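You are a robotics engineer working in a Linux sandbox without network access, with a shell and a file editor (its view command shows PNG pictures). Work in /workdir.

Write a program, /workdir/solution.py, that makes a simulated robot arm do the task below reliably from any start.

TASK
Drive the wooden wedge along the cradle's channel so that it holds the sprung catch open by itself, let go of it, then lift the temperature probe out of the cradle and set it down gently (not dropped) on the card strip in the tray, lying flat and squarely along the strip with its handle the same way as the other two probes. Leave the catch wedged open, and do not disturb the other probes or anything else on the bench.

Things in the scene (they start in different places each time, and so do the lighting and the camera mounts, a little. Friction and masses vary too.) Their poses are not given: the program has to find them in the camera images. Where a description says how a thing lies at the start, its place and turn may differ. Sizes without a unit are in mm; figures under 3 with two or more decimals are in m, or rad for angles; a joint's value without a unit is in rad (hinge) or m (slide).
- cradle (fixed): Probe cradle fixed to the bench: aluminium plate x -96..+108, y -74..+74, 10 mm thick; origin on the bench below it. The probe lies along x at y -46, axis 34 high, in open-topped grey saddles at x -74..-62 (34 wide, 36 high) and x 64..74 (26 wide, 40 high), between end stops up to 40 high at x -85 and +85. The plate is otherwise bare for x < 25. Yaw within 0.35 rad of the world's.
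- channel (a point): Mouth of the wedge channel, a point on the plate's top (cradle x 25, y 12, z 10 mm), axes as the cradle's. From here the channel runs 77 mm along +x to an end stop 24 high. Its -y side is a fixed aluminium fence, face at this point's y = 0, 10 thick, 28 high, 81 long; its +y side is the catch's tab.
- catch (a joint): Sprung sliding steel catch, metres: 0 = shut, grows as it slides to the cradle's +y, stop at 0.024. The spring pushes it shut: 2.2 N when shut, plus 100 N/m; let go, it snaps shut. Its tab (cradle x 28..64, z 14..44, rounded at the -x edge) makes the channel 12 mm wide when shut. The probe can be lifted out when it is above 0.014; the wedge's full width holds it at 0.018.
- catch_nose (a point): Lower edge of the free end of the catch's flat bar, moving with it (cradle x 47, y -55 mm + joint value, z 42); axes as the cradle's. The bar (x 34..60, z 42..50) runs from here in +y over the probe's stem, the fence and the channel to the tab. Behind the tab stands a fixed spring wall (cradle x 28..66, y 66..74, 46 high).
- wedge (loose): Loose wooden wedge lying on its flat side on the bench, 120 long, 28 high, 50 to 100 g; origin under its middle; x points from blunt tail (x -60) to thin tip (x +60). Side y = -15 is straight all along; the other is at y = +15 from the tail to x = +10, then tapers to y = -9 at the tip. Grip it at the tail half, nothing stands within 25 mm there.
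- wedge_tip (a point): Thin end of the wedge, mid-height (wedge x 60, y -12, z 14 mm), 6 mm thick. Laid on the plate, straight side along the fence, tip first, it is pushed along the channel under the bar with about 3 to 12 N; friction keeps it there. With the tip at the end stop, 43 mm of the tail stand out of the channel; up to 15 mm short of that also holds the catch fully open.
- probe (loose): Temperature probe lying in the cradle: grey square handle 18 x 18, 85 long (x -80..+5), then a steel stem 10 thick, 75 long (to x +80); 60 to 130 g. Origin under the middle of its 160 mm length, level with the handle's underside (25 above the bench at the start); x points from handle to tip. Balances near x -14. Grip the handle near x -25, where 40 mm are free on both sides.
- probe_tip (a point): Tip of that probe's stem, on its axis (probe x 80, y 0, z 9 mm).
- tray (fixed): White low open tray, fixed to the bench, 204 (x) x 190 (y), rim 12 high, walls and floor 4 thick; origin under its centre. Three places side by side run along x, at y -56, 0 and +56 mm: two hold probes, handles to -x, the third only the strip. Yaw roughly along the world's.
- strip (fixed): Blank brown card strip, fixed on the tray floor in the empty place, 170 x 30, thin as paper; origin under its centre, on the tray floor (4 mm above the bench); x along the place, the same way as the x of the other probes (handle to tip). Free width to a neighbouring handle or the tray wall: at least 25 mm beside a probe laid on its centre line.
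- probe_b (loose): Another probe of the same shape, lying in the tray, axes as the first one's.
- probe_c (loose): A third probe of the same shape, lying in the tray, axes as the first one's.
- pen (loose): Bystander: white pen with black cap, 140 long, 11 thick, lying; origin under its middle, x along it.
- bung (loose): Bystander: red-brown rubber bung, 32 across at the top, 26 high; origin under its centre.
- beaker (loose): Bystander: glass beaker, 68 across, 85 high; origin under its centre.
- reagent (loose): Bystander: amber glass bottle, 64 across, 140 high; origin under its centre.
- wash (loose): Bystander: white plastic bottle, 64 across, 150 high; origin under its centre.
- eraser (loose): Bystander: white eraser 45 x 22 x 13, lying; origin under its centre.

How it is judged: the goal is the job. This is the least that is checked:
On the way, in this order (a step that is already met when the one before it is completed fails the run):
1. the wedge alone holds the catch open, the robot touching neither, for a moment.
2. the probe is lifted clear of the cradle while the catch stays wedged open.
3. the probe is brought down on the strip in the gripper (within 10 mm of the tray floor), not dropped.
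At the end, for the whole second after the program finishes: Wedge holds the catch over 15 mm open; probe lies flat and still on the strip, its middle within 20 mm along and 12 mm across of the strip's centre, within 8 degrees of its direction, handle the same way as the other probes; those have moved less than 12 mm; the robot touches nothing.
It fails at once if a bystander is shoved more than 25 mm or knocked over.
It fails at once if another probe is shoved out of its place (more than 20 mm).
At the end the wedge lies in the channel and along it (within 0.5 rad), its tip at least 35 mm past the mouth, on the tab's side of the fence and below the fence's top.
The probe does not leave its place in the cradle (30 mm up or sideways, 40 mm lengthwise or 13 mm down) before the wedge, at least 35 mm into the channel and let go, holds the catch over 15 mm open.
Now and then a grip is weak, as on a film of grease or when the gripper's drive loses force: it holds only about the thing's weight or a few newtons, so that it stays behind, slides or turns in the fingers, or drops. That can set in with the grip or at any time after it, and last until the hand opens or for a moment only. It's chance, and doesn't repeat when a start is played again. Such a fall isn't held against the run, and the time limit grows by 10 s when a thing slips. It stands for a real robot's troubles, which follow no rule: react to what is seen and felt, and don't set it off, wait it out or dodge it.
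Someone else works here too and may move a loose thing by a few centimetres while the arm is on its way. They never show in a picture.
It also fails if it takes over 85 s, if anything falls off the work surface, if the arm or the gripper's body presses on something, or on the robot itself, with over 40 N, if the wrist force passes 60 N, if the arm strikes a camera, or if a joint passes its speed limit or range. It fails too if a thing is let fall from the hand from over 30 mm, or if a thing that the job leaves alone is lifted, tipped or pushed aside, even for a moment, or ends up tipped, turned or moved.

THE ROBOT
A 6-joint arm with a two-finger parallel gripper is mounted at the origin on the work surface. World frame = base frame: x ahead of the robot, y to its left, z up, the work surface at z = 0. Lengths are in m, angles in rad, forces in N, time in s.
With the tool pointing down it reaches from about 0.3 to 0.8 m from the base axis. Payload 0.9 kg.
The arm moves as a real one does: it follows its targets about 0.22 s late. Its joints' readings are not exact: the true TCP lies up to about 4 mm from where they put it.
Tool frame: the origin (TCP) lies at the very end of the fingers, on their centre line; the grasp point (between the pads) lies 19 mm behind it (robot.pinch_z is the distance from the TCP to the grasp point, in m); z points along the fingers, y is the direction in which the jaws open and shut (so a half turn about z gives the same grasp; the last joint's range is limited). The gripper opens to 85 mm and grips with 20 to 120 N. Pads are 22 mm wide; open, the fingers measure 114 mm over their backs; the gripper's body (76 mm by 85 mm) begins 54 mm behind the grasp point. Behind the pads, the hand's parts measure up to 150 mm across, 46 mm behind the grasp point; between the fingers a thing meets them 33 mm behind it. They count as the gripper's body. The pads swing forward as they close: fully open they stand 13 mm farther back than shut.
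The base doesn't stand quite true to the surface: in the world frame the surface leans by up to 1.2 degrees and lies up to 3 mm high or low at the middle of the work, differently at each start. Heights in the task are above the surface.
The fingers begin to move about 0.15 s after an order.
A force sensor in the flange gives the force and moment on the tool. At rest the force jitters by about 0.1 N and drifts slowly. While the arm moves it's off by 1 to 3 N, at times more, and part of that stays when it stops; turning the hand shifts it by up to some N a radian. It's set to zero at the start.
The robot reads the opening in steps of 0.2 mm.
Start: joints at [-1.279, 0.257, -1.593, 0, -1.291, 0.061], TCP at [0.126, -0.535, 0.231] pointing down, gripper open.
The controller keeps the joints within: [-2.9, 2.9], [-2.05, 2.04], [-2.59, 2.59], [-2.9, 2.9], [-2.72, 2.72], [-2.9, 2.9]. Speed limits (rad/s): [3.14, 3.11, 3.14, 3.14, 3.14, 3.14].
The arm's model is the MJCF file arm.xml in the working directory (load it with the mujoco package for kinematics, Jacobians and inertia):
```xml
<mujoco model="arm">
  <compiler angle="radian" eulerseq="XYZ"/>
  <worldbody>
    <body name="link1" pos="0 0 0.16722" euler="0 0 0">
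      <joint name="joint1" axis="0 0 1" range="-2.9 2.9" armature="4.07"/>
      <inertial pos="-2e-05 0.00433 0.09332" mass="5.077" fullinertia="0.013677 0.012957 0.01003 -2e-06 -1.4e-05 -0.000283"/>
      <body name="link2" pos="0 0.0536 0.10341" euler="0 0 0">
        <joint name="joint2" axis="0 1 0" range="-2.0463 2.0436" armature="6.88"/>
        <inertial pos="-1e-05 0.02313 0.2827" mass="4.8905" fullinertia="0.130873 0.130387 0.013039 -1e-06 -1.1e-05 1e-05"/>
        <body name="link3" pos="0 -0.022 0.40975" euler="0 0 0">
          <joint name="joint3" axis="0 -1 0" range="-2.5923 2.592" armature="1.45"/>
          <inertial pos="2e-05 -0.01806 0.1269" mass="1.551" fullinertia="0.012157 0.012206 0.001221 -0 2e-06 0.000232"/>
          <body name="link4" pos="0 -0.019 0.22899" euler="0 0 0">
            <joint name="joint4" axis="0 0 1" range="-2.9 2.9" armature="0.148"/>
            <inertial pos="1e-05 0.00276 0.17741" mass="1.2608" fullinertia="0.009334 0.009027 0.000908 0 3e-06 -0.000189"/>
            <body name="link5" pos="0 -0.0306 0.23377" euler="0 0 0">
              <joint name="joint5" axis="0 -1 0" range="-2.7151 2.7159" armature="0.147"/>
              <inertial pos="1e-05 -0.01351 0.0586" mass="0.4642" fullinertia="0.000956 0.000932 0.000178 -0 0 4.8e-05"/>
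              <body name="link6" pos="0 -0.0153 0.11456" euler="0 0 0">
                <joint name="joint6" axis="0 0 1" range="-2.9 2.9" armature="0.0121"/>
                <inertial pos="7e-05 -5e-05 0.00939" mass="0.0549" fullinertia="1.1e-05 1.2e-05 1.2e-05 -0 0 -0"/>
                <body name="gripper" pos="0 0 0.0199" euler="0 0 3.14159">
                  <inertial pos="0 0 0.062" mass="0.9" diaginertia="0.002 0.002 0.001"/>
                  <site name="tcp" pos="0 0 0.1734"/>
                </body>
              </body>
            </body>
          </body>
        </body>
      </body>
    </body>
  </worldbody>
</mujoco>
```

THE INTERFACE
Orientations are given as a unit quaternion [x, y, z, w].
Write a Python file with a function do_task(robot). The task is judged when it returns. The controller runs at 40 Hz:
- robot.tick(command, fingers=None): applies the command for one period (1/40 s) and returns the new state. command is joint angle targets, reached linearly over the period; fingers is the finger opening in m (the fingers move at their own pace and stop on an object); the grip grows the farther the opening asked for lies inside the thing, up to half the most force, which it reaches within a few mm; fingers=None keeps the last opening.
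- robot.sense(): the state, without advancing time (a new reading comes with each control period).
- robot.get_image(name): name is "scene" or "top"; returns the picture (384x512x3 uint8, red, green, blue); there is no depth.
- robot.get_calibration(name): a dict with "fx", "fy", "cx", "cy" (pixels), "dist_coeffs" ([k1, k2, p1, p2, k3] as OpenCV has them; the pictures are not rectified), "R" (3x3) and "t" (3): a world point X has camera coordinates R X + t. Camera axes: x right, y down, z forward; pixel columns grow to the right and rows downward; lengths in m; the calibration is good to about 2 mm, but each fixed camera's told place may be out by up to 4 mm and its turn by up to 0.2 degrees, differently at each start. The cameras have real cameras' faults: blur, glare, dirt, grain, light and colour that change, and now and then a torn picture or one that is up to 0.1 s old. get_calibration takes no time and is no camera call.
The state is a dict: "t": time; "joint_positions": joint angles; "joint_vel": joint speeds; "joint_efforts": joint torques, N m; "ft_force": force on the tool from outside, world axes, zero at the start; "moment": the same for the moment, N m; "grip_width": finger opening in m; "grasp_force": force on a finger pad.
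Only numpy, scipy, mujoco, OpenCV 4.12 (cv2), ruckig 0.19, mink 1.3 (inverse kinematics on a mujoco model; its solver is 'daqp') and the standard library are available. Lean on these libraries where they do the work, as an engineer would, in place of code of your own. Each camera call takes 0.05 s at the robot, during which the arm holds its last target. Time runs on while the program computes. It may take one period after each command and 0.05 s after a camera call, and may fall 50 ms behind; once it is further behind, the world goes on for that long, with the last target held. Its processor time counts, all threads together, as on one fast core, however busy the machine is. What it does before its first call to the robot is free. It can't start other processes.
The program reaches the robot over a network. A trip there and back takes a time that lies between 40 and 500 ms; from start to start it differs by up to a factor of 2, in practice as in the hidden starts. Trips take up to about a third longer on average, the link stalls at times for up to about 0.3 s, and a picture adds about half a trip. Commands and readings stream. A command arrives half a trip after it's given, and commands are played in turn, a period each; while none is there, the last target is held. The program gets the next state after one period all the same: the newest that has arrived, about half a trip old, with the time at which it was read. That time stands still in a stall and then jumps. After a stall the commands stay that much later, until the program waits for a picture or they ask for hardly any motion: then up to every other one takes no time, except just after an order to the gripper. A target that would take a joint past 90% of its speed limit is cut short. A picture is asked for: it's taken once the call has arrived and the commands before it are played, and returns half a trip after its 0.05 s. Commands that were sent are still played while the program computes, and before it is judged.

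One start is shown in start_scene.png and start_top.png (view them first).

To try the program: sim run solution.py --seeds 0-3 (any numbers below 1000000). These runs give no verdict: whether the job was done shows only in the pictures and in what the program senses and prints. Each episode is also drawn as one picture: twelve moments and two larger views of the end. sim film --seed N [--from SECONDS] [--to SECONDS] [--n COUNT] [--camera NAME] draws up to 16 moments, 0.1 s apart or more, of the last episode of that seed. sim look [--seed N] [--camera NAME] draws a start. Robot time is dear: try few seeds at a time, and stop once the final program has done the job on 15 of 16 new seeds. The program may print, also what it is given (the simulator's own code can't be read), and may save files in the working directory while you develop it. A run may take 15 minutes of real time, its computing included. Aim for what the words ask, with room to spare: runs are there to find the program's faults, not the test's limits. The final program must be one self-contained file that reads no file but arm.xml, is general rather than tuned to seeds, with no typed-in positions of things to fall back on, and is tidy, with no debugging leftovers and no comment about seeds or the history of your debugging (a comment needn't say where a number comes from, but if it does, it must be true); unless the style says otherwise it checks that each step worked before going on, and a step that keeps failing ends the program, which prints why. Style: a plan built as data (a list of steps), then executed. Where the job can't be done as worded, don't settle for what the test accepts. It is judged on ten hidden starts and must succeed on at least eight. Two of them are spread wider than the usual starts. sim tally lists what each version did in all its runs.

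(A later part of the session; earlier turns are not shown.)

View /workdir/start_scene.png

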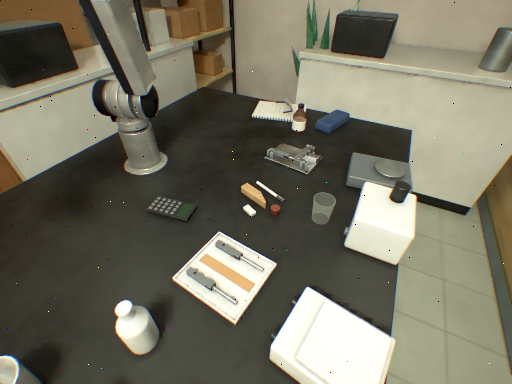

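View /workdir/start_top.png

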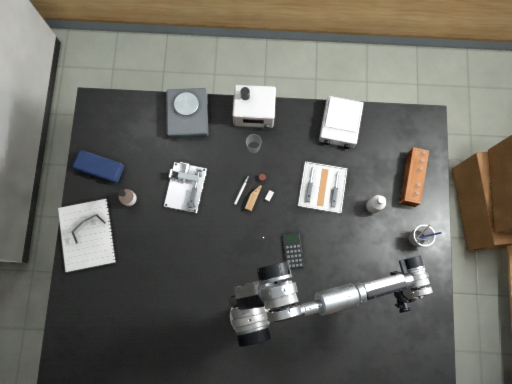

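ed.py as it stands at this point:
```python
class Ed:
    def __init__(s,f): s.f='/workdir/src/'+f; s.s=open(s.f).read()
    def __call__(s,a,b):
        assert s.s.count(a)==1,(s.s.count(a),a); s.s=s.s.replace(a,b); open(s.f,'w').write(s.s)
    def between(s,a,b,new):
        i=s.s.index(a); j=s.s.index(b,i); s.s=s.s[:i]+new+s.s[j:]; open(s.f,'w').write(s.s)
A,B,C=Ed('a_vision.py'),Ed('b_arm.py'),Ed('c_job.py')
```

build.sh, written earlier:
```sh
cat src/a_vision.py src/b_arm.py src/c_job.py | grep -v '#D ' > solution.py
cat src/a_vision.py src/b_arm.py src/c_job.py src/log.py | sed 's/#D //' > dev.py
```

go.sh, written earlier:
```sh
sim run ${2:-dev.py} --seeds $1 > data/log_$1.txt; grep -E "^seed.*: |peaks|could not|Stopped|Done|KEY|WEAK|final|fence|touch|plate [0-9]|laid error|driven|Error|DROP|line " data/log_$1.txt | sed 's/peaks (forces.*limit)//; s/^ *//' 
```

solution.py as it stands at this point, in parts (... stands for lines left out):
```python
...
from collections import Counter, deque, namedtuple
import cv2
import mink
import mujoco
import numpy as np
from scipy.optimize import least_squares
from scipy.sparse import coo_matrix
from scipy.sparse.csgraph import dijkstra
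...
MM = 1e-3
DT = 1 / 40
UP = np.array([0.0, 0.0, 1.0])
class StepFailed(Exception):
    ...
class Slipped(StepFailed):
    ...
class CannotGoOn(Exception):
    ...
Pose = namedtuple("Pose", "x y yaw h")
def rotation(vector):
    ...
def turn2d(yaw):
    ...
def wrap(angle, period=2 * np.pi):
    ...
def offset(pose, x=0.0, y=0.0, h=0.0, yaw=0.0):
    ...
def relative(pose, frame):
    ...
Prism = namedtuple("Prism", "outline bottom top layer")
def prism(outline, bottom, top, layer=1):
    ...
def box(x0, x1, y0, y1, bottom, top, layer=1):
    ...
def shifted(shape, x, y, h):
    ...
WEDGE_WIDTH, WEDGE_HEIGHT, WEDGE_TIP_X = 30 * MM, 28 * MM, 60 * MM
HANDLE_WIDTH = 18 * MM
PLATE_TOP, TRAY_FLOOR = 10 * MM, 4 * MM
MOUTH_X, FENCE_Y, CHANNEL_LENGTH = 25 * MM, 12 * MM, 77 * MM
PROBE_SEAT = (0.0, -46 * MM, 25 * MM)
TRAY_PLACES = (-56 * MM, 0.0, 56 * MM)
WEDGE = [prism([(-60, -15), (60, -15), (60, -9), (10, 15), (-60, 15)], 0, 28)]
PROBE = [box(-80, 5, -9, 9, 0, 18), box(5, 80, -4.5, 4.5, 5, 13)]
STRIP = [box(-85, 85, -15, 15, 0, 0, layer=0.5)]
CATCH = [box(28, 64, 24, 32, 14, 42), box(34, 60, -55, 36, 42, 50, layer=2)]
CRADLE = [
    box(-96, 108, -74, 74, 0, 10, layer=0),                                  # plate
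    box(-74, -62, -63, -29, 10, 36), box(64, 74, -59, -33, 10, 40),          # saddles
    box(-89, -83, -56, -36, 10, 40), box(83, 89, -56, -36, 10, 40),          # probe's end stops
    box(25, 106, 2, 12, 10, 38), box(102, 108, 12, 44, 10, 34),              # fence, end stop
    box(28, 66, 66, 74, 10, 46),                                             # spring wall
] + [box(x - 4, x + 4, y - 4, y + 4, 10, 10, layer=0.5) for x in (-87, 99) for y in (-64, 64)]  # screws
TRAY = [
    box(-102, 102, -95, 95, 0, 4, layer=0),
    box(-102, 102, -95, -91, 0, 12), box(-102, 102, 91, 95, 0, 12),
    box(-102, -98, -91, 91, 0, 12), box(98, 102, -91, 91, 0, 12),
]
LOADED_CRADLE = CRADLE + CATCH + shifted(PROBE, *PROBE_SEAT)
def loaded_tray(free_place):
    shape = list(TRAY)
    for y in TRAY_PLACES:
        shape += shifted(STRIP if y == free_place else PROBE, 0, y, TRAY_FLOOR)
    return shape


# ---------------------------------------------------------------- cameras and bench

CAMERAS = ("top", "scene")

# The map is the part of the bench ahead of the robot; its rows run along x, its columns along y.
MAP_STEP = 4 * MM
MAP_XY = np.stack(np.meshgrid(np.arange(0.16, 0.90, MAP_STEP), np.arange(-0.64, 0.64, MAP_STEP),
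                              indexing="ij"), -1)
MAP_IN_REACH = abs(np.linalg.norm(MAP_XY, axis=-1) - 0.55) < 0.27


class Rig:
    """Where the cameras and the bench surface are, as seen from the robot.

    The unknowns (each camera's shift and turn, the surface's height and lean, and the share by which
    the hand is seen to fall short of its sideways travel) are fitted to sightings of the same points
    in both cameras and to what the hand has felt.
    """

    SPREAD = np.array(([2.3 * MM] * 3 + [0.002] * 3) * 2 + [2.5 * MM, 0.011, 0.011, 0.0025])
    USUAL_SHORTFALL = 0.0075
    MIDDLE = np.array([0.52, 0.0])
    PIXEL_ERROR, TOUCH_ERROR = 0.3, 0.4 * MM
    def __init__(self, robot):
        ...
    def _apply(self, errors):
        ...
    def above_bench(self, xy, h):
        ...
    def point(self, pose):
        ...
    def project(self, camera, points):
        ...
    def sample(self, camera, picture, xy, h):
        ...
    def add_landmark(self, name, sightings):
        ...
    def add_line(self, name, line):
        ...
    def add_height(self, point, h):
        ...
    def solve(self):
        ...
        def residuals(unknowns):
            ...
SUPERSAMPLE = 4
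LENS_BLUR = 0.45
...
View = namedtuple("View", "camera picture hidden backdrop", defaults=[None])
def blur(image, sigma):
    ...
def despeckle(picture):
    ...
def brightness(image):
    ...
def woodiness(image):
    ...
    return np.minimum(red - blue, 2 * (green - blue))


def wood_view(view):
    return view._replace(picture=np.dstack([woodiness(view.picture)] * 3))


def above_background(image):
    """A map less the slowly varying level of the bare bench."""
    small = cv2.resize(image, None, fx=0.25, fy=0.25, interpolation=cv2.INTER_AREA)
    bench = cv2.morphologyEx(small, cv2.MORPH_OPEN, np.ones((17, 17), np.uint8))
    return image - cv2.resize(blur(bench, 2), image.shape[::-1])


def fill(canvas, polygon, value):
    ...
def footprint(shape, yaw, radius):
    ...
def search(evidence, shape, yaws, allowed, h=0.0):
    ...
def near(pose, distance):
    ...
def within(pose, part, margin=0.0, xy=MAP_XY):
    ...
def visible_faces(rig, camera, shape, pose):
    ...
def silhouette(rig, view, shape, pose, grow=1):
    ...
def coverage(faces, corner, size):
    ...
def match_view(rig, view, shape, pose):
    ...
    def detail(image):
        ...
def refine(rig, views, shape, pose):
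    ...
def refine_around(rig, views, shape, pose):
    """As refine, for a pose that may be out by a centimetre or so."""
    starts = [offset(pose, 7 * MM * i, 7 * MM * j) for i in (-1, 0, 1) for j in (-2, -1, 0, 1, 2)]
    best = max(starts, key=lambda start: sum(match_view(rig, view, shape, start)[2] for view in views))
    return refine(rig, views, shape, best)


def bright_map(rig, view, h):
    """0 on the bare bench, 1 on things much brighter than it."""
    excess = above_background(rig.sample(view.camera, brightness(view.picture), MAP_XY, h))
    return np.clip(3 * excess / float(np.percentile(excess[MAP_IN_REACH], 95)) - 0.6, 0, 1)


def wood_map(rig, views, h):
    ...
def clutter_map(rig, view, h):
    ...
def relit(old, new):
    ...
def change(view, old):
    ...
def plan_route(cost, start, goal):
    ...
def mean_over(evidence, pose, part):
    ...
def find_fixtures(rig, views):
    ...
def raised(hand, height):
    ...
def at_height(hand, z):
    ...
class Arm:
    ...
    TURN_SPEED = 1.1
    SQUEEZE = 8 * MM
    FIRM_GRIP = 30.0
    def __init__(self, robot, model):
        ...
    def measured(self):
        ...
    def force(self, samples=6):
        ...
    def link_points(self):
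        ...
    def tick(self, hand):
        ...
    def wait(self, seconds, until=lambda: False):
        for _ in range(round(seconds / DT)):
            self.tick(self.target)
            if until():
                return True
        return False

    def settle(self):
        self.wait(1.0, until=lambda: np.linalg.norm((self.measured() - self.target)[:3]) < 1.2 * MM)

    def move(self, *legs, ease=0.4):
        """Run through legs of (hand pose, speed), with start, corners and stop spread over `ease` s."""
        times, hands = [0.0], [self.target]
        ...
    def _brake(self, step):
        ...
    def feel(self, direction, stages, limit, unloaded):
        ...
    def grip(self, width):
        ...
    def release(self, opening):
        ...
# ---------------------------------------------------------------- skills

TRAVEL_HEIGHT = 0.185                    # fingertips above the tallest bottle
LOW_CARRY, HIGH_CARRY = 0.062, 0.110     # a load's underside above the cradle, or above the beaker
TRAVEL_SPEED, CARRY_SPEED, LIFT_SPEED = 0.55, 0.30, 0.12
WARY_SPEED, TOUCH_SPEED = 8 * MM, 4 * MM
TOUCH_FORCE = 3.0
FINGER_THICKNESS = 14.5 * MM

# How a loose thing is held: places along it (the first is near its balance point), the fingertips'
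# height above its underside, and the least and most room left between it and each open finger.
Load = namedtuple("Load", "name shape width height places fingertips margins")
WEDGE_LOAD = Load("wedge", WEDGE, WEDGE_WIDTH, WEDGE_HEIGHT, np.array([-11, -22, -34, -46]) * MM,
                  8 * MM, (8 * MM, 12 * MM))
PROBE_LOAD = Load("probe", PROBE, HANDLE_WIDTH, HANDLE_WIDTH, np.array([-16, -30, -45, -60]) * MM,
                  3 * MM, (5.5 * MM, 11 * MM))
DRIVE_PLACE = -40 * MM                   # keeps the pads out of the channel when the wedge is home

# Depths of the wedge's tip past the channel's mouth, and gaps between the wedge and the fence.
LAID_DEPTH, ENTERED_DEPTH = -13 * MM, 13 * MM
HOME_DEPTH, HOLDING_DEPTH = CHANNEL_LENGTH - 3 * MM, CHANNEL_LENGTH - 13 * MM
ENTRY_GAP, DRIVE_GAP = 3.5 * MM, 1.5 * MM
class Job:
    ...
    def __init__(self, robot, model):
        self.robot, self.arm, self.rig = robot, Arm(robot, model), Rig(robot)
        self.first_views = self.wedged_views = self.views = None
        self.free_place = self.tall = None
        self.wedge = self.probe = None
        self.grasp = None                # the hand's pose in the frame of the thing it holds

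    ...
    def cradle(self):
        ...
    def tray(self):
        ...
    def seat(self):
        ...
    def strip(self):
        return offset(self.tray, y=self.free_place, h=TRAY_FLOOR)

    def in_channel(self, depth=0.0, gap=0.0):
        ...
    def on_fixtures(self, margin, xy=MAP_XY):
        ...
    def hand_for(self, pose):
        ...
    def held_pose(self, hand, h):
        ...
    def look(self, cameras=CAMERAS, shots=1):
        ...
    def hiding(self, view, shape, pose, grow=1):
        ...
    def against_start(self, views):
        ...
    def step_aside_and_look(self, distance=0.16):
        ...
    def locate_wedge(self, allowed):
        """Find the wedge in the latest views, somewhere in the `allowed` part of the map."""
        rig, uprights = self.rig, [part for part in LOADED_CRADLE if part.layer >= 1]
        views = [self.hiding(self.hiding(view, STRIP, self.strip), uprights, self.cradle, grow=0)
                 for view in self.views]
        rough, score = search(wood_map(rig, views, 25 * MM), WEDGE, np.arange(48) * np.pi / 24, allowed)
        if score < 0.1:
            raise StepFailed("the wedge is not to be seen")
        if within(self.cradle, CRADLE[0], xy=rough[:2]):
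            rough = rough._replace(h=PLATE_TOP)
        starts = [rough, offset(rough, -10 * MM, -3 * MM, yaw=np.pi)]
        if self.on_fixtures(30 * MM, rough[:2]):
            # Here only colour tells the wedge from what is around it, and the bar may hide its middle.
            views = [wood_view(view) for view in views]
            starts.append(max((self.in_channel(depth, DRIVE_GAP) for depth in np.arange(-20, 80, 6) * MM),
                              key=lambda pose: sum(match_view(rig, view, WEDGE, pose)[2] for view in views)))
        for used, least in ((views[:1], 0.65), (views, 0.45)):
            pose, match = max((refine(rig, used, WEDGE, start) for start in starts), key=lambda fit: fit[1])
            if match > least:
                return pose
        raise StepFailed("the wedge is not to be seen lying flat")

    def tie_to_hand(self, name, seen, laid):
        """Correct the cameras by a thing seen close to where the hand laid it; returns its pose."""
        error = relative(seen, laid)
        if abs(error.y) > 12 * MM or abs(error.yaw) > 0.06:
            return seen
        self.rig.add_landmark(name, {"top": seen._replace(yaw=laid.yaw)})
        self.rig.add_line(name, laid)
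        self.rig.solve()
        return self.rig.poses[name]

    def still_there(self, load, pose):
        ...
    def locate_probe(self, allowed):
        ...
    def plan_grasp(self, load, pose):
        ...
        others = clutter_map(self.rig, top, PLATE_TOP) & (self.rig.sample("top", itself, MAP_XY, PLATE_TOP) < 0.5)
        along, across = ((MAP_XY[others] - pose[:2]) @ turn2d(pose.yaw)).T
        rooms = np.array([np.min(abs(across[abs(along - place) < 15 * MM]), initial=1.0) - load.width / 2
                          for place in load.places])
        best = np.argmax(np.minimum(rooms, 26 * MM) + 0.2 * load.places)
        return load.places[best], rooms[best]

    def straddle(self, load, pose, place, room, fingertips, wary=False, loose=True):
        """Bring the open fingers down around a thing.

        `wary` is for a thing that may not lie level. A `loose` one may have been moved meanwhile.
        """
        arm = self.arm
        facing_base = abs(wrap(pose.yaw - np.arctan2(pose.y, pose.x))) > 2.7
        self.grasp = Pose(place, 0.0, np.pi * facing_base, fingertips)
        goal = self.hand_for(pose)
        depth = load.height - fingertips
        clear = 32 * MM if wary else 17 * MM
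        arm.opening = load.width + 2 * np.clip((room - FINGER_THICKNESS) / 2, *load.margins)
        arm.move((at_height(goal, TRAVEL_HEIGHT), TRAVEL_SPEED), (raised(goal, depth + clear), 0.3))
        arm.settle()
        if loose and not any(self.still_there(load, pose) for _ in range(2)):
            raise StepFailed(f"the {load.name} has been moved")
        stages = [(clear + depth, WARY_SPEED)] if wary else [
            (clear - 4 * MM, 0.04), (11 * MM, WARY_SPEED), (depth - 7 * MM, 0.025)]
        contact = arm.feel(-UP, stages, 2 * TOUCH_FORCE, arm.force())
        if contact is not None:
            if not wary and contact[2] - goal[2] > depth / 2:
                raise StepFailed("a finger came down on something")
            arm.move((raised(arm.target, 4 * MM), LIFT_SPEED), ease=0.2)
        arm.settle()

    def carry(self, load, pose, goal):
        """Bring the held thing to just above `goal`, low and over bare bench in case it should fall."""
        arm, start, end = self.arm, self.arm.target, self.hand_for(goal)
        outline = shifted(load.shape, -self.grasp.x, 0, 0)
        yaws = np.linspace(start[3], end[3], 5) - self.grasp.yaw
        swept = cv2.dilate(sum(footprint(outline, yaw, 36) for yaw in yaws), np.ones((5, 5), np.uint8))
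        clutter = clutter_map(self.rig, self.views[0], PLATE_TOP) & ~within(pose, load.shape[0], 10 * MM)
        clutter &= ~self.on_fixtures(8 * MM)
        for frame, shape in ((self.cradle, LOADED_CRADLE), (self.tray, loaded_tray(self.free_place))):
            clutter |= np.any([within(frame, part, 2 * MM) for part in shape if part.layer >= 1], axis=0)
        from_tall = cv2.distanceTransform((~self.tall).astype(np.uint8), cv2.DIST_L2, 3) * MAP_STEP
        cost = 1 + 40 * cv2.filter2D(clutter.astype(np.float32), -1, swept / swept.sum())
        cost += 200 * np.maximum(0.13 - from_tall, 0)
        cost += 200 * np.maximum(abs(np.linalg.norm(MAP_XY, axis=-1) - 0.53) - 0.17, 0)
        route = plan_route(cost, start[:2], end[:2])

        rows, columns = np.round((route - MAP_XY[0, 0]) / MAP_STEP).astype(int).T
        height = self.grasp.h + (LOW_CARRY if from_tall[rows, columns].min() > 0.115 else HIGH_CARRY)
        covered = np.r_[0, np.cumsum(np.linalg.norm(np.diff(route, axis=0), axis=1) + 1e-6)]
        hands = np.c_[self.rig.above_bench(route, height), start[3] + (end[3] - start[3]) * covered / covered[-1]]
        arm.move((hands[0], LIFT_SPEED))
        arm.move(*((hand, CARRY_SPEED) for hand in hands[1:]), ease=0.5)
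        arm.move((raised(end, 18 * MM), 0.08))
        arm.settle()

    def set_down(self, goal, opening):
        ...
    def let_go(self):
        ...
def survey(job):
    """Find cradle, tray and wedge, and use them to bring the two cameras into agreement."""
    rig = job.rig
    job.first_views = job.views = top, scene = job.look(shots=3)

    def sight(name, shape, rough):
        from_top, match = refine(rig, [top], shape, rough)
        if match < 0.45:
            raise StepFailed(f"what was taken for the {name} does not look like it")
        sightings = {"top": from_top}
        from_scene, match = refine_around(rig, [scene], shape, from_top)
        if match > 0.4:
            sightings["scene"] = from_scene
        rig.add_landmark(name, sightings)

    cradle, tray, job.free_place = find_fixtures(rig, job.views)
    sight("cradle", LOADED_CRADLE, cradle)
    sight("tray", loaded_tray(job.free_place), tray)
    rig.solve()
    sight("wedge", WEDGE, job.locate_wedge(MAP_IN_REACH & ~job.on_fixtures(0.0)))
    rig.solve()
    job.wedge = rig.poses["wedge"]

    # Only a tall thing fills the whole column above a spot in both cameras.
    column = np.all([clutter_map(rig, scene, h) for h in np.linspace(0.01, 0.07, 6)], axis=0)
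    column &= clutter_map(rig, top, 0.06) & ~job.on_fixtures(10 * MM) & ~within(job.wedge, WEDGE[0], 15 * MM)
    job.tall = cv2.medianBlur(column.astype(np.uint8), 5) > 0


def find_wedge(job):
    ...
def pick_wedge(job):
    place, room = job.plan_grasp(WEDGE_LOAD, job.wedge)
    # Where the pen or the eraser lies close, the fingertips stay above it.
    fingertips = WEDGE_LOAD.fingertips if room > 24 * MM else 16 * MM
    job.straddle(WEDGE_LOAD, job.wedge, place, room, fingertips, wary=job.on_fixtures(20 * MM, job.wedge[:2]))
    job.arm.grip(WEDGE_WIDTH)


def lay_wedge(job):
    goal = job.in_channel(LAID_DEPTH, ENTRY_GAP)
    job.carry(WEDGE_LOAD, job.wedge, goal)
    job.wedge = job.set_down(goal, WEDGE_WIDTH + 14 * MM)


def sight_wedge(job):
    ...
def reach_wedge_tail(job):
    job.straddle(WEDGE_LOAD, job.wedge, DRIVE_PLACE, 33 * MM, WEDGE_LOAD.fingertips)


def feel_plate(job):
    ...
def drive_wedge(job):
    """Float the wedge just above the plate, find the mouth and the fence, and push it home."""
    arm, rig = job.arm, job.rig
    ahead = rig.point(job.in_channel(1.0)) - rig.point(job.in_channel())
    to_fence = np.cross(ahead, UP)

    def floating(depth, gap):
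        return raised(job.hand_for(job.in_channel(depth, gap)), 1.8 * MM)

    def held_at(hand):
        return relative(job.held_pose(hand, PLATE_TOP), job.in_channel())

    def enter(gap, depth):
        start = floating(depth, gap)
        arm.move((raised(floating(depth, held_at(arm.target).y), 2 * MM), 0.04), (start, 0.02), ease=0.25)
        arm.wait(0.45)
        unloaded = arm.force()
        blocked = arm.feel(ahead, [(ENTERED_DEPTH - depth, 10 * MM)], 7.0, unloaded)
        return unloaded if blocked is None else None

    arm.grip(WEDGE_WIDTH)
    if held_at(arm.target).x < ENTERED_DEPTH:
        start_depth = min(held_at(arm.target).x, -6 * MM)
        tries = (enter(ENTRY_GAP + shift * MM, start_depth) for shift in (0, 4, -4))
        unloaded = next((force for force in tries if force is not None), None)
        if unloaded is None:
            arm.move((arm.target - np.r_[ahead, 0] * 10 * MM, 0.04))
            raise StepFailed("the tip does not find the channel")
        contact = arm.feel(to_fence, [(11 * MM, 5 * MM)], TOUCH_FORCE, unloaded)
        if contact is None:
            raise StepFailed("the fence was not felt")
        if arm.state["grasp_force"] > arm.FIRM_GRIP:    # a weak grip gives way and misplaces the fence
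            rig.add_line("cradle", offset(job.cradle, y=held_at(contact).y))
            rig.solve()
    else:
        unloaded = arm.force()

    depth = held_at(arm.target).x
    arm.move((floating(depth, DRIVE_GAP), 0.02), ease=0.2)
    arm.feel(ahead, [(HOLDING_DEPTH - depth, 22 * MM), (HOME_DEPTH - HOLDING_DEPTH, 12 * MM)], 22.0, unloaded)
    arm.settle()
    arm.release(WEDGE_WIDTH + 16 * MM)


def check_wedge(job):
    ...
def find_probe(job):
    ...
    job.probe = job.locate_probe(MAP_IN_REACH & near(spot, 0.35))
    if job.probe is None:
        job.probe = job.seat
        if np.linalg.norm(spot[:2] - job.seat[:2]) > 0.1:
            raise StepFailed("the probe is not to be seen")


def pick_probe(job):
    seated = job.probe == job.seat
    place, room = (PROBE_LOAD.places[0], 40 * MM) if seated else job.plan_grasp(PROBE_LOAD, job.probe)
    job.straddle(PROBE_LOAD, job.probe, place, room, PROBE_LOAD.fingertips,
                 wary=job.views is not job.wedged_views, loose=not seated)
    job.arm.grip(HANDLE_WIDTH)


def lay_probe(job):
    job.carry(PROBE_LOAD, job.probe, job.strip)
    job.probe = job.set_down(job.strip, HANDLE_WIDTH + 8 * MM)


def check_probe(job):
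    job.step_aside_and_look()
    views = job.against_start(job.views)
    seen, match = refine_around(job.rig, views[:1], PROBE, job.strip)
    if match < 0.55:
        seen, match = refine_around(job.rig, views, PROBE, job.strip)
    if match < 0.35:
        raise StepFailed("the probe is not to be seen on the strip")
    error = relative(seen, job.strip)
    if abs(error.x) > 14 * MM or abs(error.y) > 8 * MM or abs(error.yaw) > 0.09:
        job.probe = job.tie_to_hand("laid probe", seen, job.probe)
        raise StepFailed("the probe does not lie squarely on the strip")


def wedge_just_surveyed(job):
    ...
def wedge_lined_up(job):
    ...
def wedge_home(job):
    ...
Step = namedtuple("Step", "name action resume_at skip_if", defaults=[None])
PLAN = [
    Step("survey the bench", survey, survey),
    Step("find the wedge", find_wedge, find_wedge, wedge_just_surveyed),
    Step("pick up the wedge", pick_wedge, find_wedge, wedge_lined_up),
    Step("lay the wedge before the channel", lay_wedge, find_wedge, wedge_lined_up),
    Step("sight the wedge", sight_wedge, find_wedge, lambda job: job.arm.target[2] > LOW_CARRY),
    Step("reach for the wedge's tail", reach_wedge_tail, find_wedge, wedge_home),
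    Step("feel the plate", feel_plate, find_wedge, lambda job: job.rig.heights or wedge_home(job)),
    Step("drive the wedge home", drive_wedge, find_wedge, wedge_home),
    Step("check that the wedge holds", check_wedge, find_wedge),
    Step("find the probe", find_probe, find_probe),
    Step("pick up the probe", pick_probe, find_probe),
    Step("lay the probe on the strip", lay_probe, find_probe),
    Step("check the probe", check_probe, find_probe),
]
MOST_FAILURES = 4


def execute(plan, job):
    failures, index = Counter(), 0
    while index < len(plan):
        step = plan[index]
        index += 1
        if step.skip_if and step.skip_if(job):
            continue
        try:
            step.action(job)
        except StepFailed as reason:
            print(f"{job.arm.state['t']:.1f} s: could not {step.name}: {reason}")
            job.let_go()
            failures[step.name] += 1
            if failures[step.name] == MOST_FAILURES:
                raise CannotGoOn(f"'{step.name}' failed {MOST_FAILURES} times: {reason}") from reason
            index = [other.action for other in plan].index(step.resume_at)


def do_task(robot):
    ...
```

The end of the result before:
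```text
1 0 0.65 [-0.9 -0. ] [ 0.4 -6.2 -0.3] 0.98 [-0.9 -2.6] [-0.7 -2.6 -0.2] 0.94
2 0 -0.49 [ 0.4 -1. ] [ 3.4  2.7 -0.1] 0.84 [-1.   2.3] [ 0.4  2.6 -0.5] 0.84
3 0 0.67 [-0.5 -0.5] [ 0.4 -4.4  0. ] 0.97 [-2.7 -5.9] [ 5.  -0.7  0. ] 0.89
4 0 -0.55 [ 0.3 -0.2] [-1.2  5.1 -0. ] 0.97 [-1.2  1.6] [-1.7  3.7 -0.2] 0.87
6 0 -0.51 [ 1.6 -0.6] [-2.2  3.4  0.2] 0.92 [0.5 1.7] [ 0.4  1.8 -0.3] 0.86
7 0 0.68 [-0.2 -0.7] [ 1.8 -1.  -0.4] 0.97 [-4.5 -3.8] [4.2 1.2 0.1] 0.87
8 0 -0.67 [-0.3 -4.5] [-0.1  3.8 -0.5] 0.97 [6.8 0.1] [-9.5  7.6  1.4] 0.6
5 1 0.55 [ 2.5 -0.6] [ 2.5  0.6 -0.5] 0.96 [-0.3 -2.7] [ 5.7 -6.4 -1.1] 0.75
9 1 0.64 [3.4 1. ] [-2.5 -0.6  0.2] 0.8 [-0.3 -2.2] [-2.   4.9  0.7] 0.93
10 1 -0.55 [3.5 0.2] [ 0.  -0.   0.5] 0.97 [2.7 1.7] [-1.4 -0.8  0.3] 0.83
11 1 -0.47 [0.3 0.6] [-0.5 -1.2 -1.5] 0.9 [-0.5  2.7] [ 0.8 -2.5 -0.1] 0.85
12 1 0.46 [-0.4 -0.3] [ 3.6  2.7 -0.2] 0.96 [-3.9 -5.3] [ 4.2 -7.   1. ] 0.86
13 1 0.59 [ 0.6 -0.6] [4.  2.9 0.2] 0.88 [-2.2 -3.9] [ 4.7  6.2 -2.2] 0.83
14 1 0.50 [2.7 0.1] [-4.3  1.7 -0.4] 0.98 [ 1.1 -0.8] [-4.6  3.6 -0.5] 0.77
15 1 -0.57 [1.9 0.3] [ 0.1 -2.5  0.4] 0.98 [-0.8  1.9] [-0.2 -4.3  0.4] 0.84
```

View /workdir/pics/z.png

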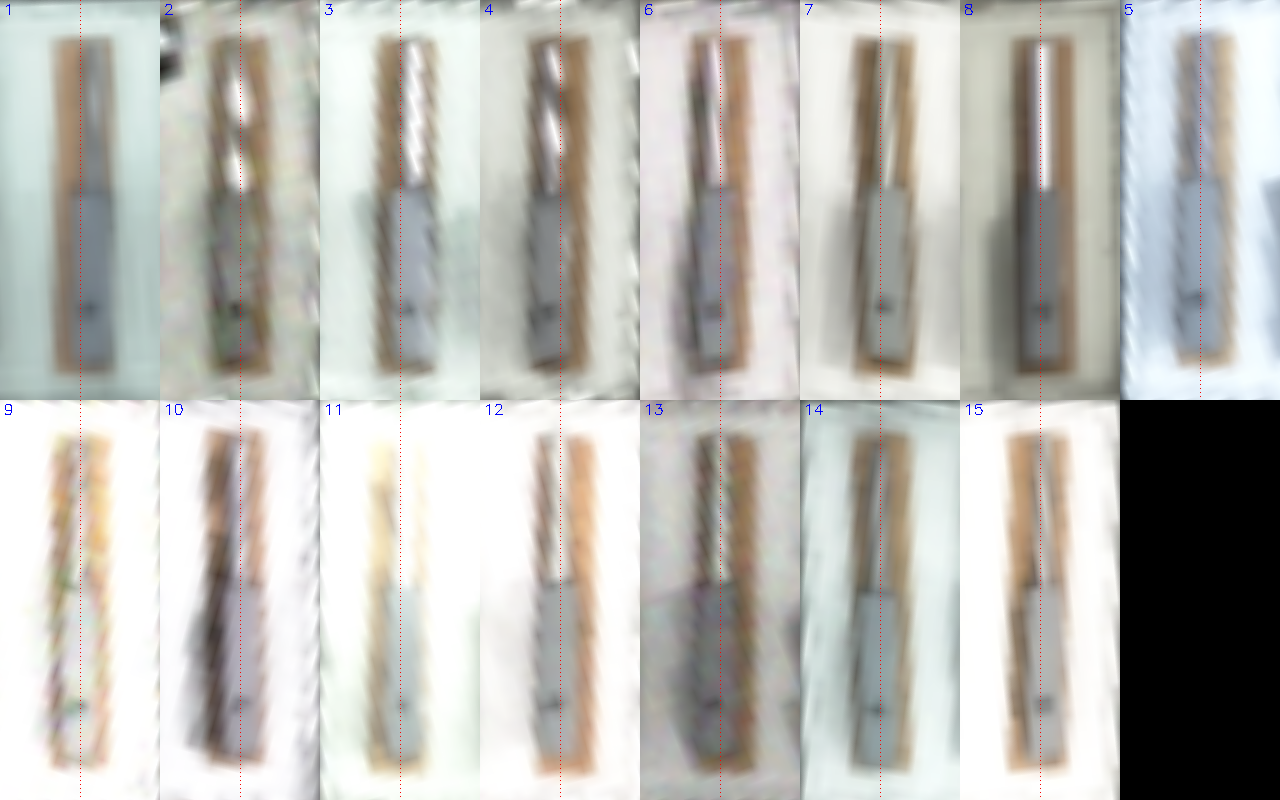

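```bash
cd /workdir; python - <<'E'
from ed import *
A("USUAL_SHORTFALL = 0.0075","USUAL_SHORTFALL = 0.005")
A('''def above_background''','''def tint_view(view):
    """The view as woodiness per brightness, in which shadows on the tray and the strip vanish."""
    def tint(picture):
        return np.dstack([150 * woodiness(picture) / (brightness(picture) + 20)] * 3)

    return view._replace(picture=tint(view.picture), backdrop=None if view.backdrop is None else tint(view.backdrop))


def above_background''')
A('''def bright_map''','''def best_fit(rig, views, shape, starts, least):
    """The best fit from several starts, by the first camera that gives a match above `least`, or None."""
    for view in views:
        pose, match = max((refine(rig, [view], shape, start) for start in starts), key=lambda fit: fit[1])
        #D print('   fit', view.camera, fmt(pose), round(match,2))
        if match > least[view.camera]:
            return pose
    return None


def bright_map''')
C.between("        for used, least in","    def tie_to_hand",'''        pose = best_fit(rig, views, WEDGE, starts, {"top": 0.65, "scene": 0.55})
        if pose is None:
            raise StepFailed("the wedge is not to be seen lying flat")
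        #D print('   wedge in channel', fmt(relative(pose, self.in_channel())), round(score,2))
        return pose

''')
C('''        return offset(self.tray, y=self.free_place, h=TRAY_FLOOR)''','''        return self.rig.poses["strip"]''')
C("self.free_place = self.tall = None","self.obstacles = self.tall = None")
C("cradle, tray, job.free_place =","cradle, tray, free_place =")
C('''    sight("tray", loaded_tray(job.free_place), tray)
''','''    sight("tray", loaded_tray(free_place), tray)
    place = offset(job.tray, y=free_place, h=TRAY_FLOOR)
    strip = best_fit(rig, [tint_view(top)], STRIP, [place], {"top": 0.7}) or place
    rig.add_landmark("strip", {"top": strip._replace(yaw=place.yaw)})
''')
C('''    # Only a tall thing''','''    job.obstacles = clutter_map(rig, top, PLATE_TOP) & ~job.on_fixtures(10 * MM)
    job.obstacles &= ~within(job.wedge, WEDGE[0], 12 * MM)
    for pose, shape in ((job.cradle, LOADED_CRADLE), (job.tray, loaded_tray(free_place))):
        job.obstacles |= np.any([within(pose, part, 2 * MM) for part in shape if part.layer >= 1], axis=0)

    # Only a tall thing''')
C.between("        clutter = clutter_map(self.rig, self.views[0]","        from_tall =","")
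C("cv2.filter2D(clutter.astype","cv2.filter2D(self.obstacles.astype")
C("def carry(self, load, pose, goal)","def carry(self, load, goal)")
C("carry(WEDGE_LOAD, job.wedge, goal)","carry(WEDGE_LOAD, goal)")
C("carry(PROBE_LOAD, job.probe, job.strip)","carry(PROBE_LOAD, job.strip)")
C.between("    def straddle(","    def carry(",'''    def may_be_propped(self, load, pose):
        """Whether a thing lies across something else, or over the plate's edge, and so may not be level."""
        under = np.any([within(pose, part, -2 * MM) for part in load.shape], axis=0)
        on_plate = within(self.cradle, CRADLE[0])[under].mean()
        return self.obstacles[under].sum() > 3 or 0.02 < on_plate < 0.8

    def straddle(self, load, pose, place, room, fingertips, doubt, recheck=True):
        """Bring the open fingers down around a thing, slowly within `doubt` of the height of its top."""
        arm = self.arm
        facing_base = abs(wrap(pose.yaw - np.arctan2(pose.y, pose.x))) > 2.7
        self.grasp = Pose(place, 0.0, np.pi * facing_base, fingertips)
        goal, depth, clear = self.hand_for(pose), load.height - fingertips, max(doubt, 17 * MM)
        arm.opening = load.width + 2 * np.clip((room - FINGER_THICKNESS) / 2, *load.margins)
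        arm.move((at_height(goal, TRAVEL_HEIGHT), TRAVEL_SPEED), (raised(goal, depth + clear), 0.3))
        arm.settle(2.5 * MM)
        if recheck and not any(self.still_there(load, pose) for _ in range(2)):
            raise StepFailed(f"the {load.name} has been moved")
        inside = min(doubt + 2 * MM, depth)
        stages = [(clear - doubt, 0.04), (doubt + inside, WARY_SPEED), (depth - inside, 0.025)]
        contact = arm.feel(-UP, stages, 2 * TOUCH_FORCE, arm.force())
        if contact is not None:
            #D print('   finger contact', (contact[2]-goal[2])*1e3)
            if doubt < PROPPED and contact[2] - goal[2] > depth / 2:
                raise StepFailed("a finger came down on something")
            arm.move((raised(arm.target, 4 * MM), LIFT_SPEED), ease=0.2)
        arm.settle()

''')
B('''    def settle(self):''','''    def settle(self, tolerance=1.2 * MM):''')
B("[:3]) < 1.2 * MM)","[:3]) < tolerance)")
C('''FINGER_THICKNESS = 14.5 * MM
''','''FINGER_THICKNESS = 14.5 * MM

# Height over which a finger might meet a thing: one whose place the hand has confirmed, one that has
# only been seen, and one that may be propped up on something.
CONFIRMED, SEEN, PROPPED = 1 * MM, 5 * MM, 16 * MM
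''')
C('''    job.straddle(WEDGE_LOAD, job.wedge, place, room, fingertips, wary=job.on_fixtures(20 * MM, job.wedge[:2]))''',
'''    doubt = PROPPED if job.may_be_propped(WEDGE_LOAD, job.wedge) else SEEN
    job.straddle(WEDGE_LOAD, job.wedge, place, room, fingertips, doubt)''')
C('''    job.straddle(WEDGE_LOAD, job.wedge, DRIVE_PLACE, 33 * MM, WEDGE_LOAD.fingertips)''','''    doubt = CONFIRMED if job.rig.lines else SEEN
    job.straddle(WEDGE_LOAD, job.wedge, DRIVE_PLACE, 33 * MM, WEDGE_LOAD.fingertips, doubt)''')
C.between("def pick_probe","def lay_probe",'''def pick_probe(job):
    seated = job.probe == job.seat
    if seated:
        place, room = PROBE_LOAD.places[0], 40 * MM
        doubt = CONFIRMED if job.views is job.wedged_views else PROPPED
    else:
        place, room = job.plan_grasp(PROBE_LOAD, job.probe)
        doubt = PROPPED if job.may_be_propped(PROBE_LOAD, job.probe) else SEEN
    job.straddle(PROBE_LOAD, job.probe, place, room, PROBE_LOAD.fingertips, doubt, recheck=not seated)
    job.arm.grip(HANDLE_WIDTH)


''')
C.between("    views = job.against_start(job.views)\n    seen","    error = relative(seen, job.strip)",'''    views = [tint_view(view) for view in job.against_start(job.views)]
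    starts = [offset(job.strip, y=y * MM, yaw=yaw) for y in (-6, 0, 6) for yaw in (0.0, np.pi)]
    seen = best_fit(job.rig, views, PROBE, starts, {"top": 0.7, "scene": 0.5})
    if seen is None:
        raise StepFailed("the probe is not to be seen on the strip")
    #D print('   final', fmt(relative(seen, job.strip)))
''')
C('''    arm.move((floating(depth, DRIVE_GAP), 0.02), ease=0.2)
''','''    # Friction in the joints would keep the wedge pressed on the fence if it backed off only a little.
    arm.move((floating(depth, ENTRY_GAP + MM), 0.03), (floating(depth, DRIVE_GAP), 0.01), ease=0.15)
''')
C("MOST_FAILURES = 4\n","MOST_FAILURES = 4\nTIME_LIMIT, TIME_PER_SLIP, SHORTEST_RETRY = 85.0, 10.0, 14.0\n")
C("failures, index = Counter(), 0","failures, index, deadline = Counter(), 0, TIME_LIMIT")
C("            index = [other","""            deadline += TIME_PER_SLIP * isinstance(reason, Slipped)
            if job.arm.state["t"] + SHORTEST_RETRY > deadline:
                raise CannotGoOn(f"no time is left to {step.name} again") from reason
            index = [other""")
E
cat > src/drop.py <<'E'
# development only: let go of the load part-way through its first carry
_carry=Job.carry; _seen=set()
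def carry(self,load,goal):
    import random
    if load.name in _seen or load.name not in DROP: return _carry(self,load,goal)
    _seen.add(load.name); arm=self.arm; tick=arm.robot.tick; n=[0]; at=random.randint(*((30,95) if load.name=='wedge' else (30,150)))
    def t(q,f=None):
        n[0]+=1
        if n[0]==at: print('DROP',load.name,arm.state['t'],arm.target*1e3)
        return tick(q,load.width+.002 if at<=n[0]<at+10 else f)
    arm.robot.tick=t
    try: _carry(self,load,goal)
    finally: arm.robot.tick=tick
Job.carry=carry
E
cat >> build.sh <<'E'
(cat dev.py src/drop.py; echo "DROP=('wedge','probe')") > devdrop.py
E
sed -i 's/|still"/"/' go.sh; sh build.sh; sh go.sh 16-21 devdrop.py
```

```text
seed 16: ran (62.86 s, 2.77 s of it while the program computed)
: {'wrist_N': 43.2, 'joint_speed': 0.43}
DROP wedge 10.825 [ 448.6 -268.3   71.6 -160.6]
11.7 s: could not lay the wedge before the channel: it slipped out of the fingers
12.8 s: could not find the wedge: the wedge is not to be seen lying flat
12.8 s: could not find the wedge: the wedge is not to be seen lying flat
12.8 s: could not find the wedge: the wedge is not to be seen lying flat
touch 26.9 0.7
laid error [5.2 1.2 0.2 0. ]
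plate 35.0833 5.1
fence 40.9083 [10.1  3.2  0.2  0. ]
driven 41.9583 [10.1  0.7 -0.1  0. ] [-22.5  -1.5  17.4]
43.7 s: could not check that the wedge holds: the wedge is not far enough in the channel
58.9 s: could not drive the wedge home: the tip does not find the channel
60.6 s: could not find the wedge: the wedge is not to be seen lying flat
Stopped: 'find the wedge' failed 4 times: the wedge is not to be seen lying flat
WEAK (36.9333, 35.494465827941895) (38.3833, 32.25823402404785) (39.8083, 31.510283946990967)
KEY 0c052
seed 17: ran (75.97 s, 2.24 s of it while the program computed)
: {'wrist_N': 22.37, 'joint_speed': 0.44}
DROP wedge 10.65 [446.2 -37.   69.3 404.9]
11.5 s: could not lay the wedge before the channel: it slipped out of the fingers
touch 27.0667 0.4
laid error [ 0.6  0.6 -0.4  0. ]
plate 36.225 2.3
fence 42.9 [13.  -1.4  0.1  0. ]
driven 46.975 [73.   1.3  0.   0. ] [-1.4 -4.7  0.2]
54.8 s: could not lay the probe on the strip: it slipped out of the fingers
touch 71.9833 2.9
final [-2.1 -0.3 -0.7  0. ]
Done: the catch is wedged open and the probe lies on the strip.
WEAK (10.3, 8.63534688949585) (54.2, 2.3897529020905495) (54.525, 1.2020077742636204)
KEY fbee3
seed 18: ran (78.07 s, 2.49 s of it while the program computed)
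: {'wrist_N': 21.78, 'joint_speed': 0.4}
DROP wedge 10.5167 [ 473.3  -72.8   69.8 -396.5]
11.3 s: could not lay the wedge before the channel: it slipped out of the fingers
16.3 s: could not pick up the wedge: a finger came down on something
touch 29.8583 1.3
laid error [-0.4  0.7  1.4  0. ]
plate 38.5167 3.2
fence 44.9917 [13.2 -0.2  0.1  0. ]
driven 49.0167 [72.9  1.4  0.   0. ] [-2.6 -3.7  1.3]
56.7 s: could not lay the probe on the strip: it slipped out of the fingers
touch 74.2583 1.2
final [-2.4  0.3 -0.2  0. ]
Done: the catch is wedged open and the probe lies on the strip.
WEAK (55.8333, 13.093118369579315) (56.1333, 7.146782353520393) (56.4083, 3.663290999829769)
KEY 58d53
seed 19: stopped at 85.00 s: out of time (85.0 s, 4.36 s of it while the program computed)
: {'wrist_N': 25.89, 'joint_speed': 0.39}
DROP wedge 9.2083 [ 411.1 -105.4   99.3 -131.7]
10.0 s: could not lay the wedge before the channel: it slipped out of the fingers
touch 25.1583 0.8
laid error [-0.5  1.   0.3  0. ]
plate 34.3 -0.4
fence 40.55 [13.1 -0.1  0.1  0. ]
driven 44.525 [72.8  1.5  0.   0. ] [-2.  -4.   0.3]
DROP probe 51.8417 [ 472.9 -358.9   62.3 -301. ]
52.6 s: could not lay the probe on the strip: it slipped out of the fingers
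62.9 s: could not pick up the probe: the fingers closed to 10 mm
74.3 s: could not pick up the probe: the fingers closed to 10 mm
seed 20: ran (73.72 s, 2.28 s of it while the program computed)
: {'wrist_N': 25.08, 'joint_speed': 0.3}
DROP wedge 10.9417 [437.9 -83.5  71.  270.4]
11.8 s: could not lay the wedge before the channel: it slipped out of the fingers
touch 25.1917 1.1
laid error [ 0.9 -3.1  0.3  0. ]
plate 34.4083 2.3
fence 40.5583 [13.4  1.9  0.2  0. ]
driven 44.6333 [73.   1.5  0.   0. ] [-0.9 -4.4  0.4]
52.5 s: could not lay the probe on the strip: it slipped out of the fingers
touch 69.7083 -0.7
final [-1.2  0.6  0.3  0. ]
Done: the catch is wedged open and the probe lies on the strip.
WEAK (51.6333, 13.009733408689499) (51.9333, 4.014442563056946) (52.2083, 2.243732325732708)
KEY b3ec0
seed 21: ran (83.9 s, 5.64 s of it while the program computed)
: {'wrist_N': 23.64, 'joint_speed': 0.42}
DROP wedge 11.3583 [342.8 169.7  70.7  20.7]
12.2 s: could not lay the wedge before the channel: it slipped out of the fingers
touch 27.2167 -1.6
laid error [-0.2  3.2 -0.3  0. ]
plate 36.5 1.4
fence 43.0 [13.   0.   0.1  0. ]
driven 47.05 [72.9  1.5  0.   0. ] [-2.3 -4.2  0.1]
DROP probe 56.9417 [ 593.7 -251.    68.5 -272.8]
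57.8 s: could not lay the probe on the strip: it slipped out of the fingers
64.1 s: could not pick up the probe: a finger came down on something
70.0 s: could not pick up the probe: a finger came down on something
76.5 s: could not pick up the probe: a finger came down on something
82.4 s: could not pick up the probe: a finger came down on something
Stopped: 'pick up the probe' failed 4 times: a finger came down on something
KEY bedcc
```

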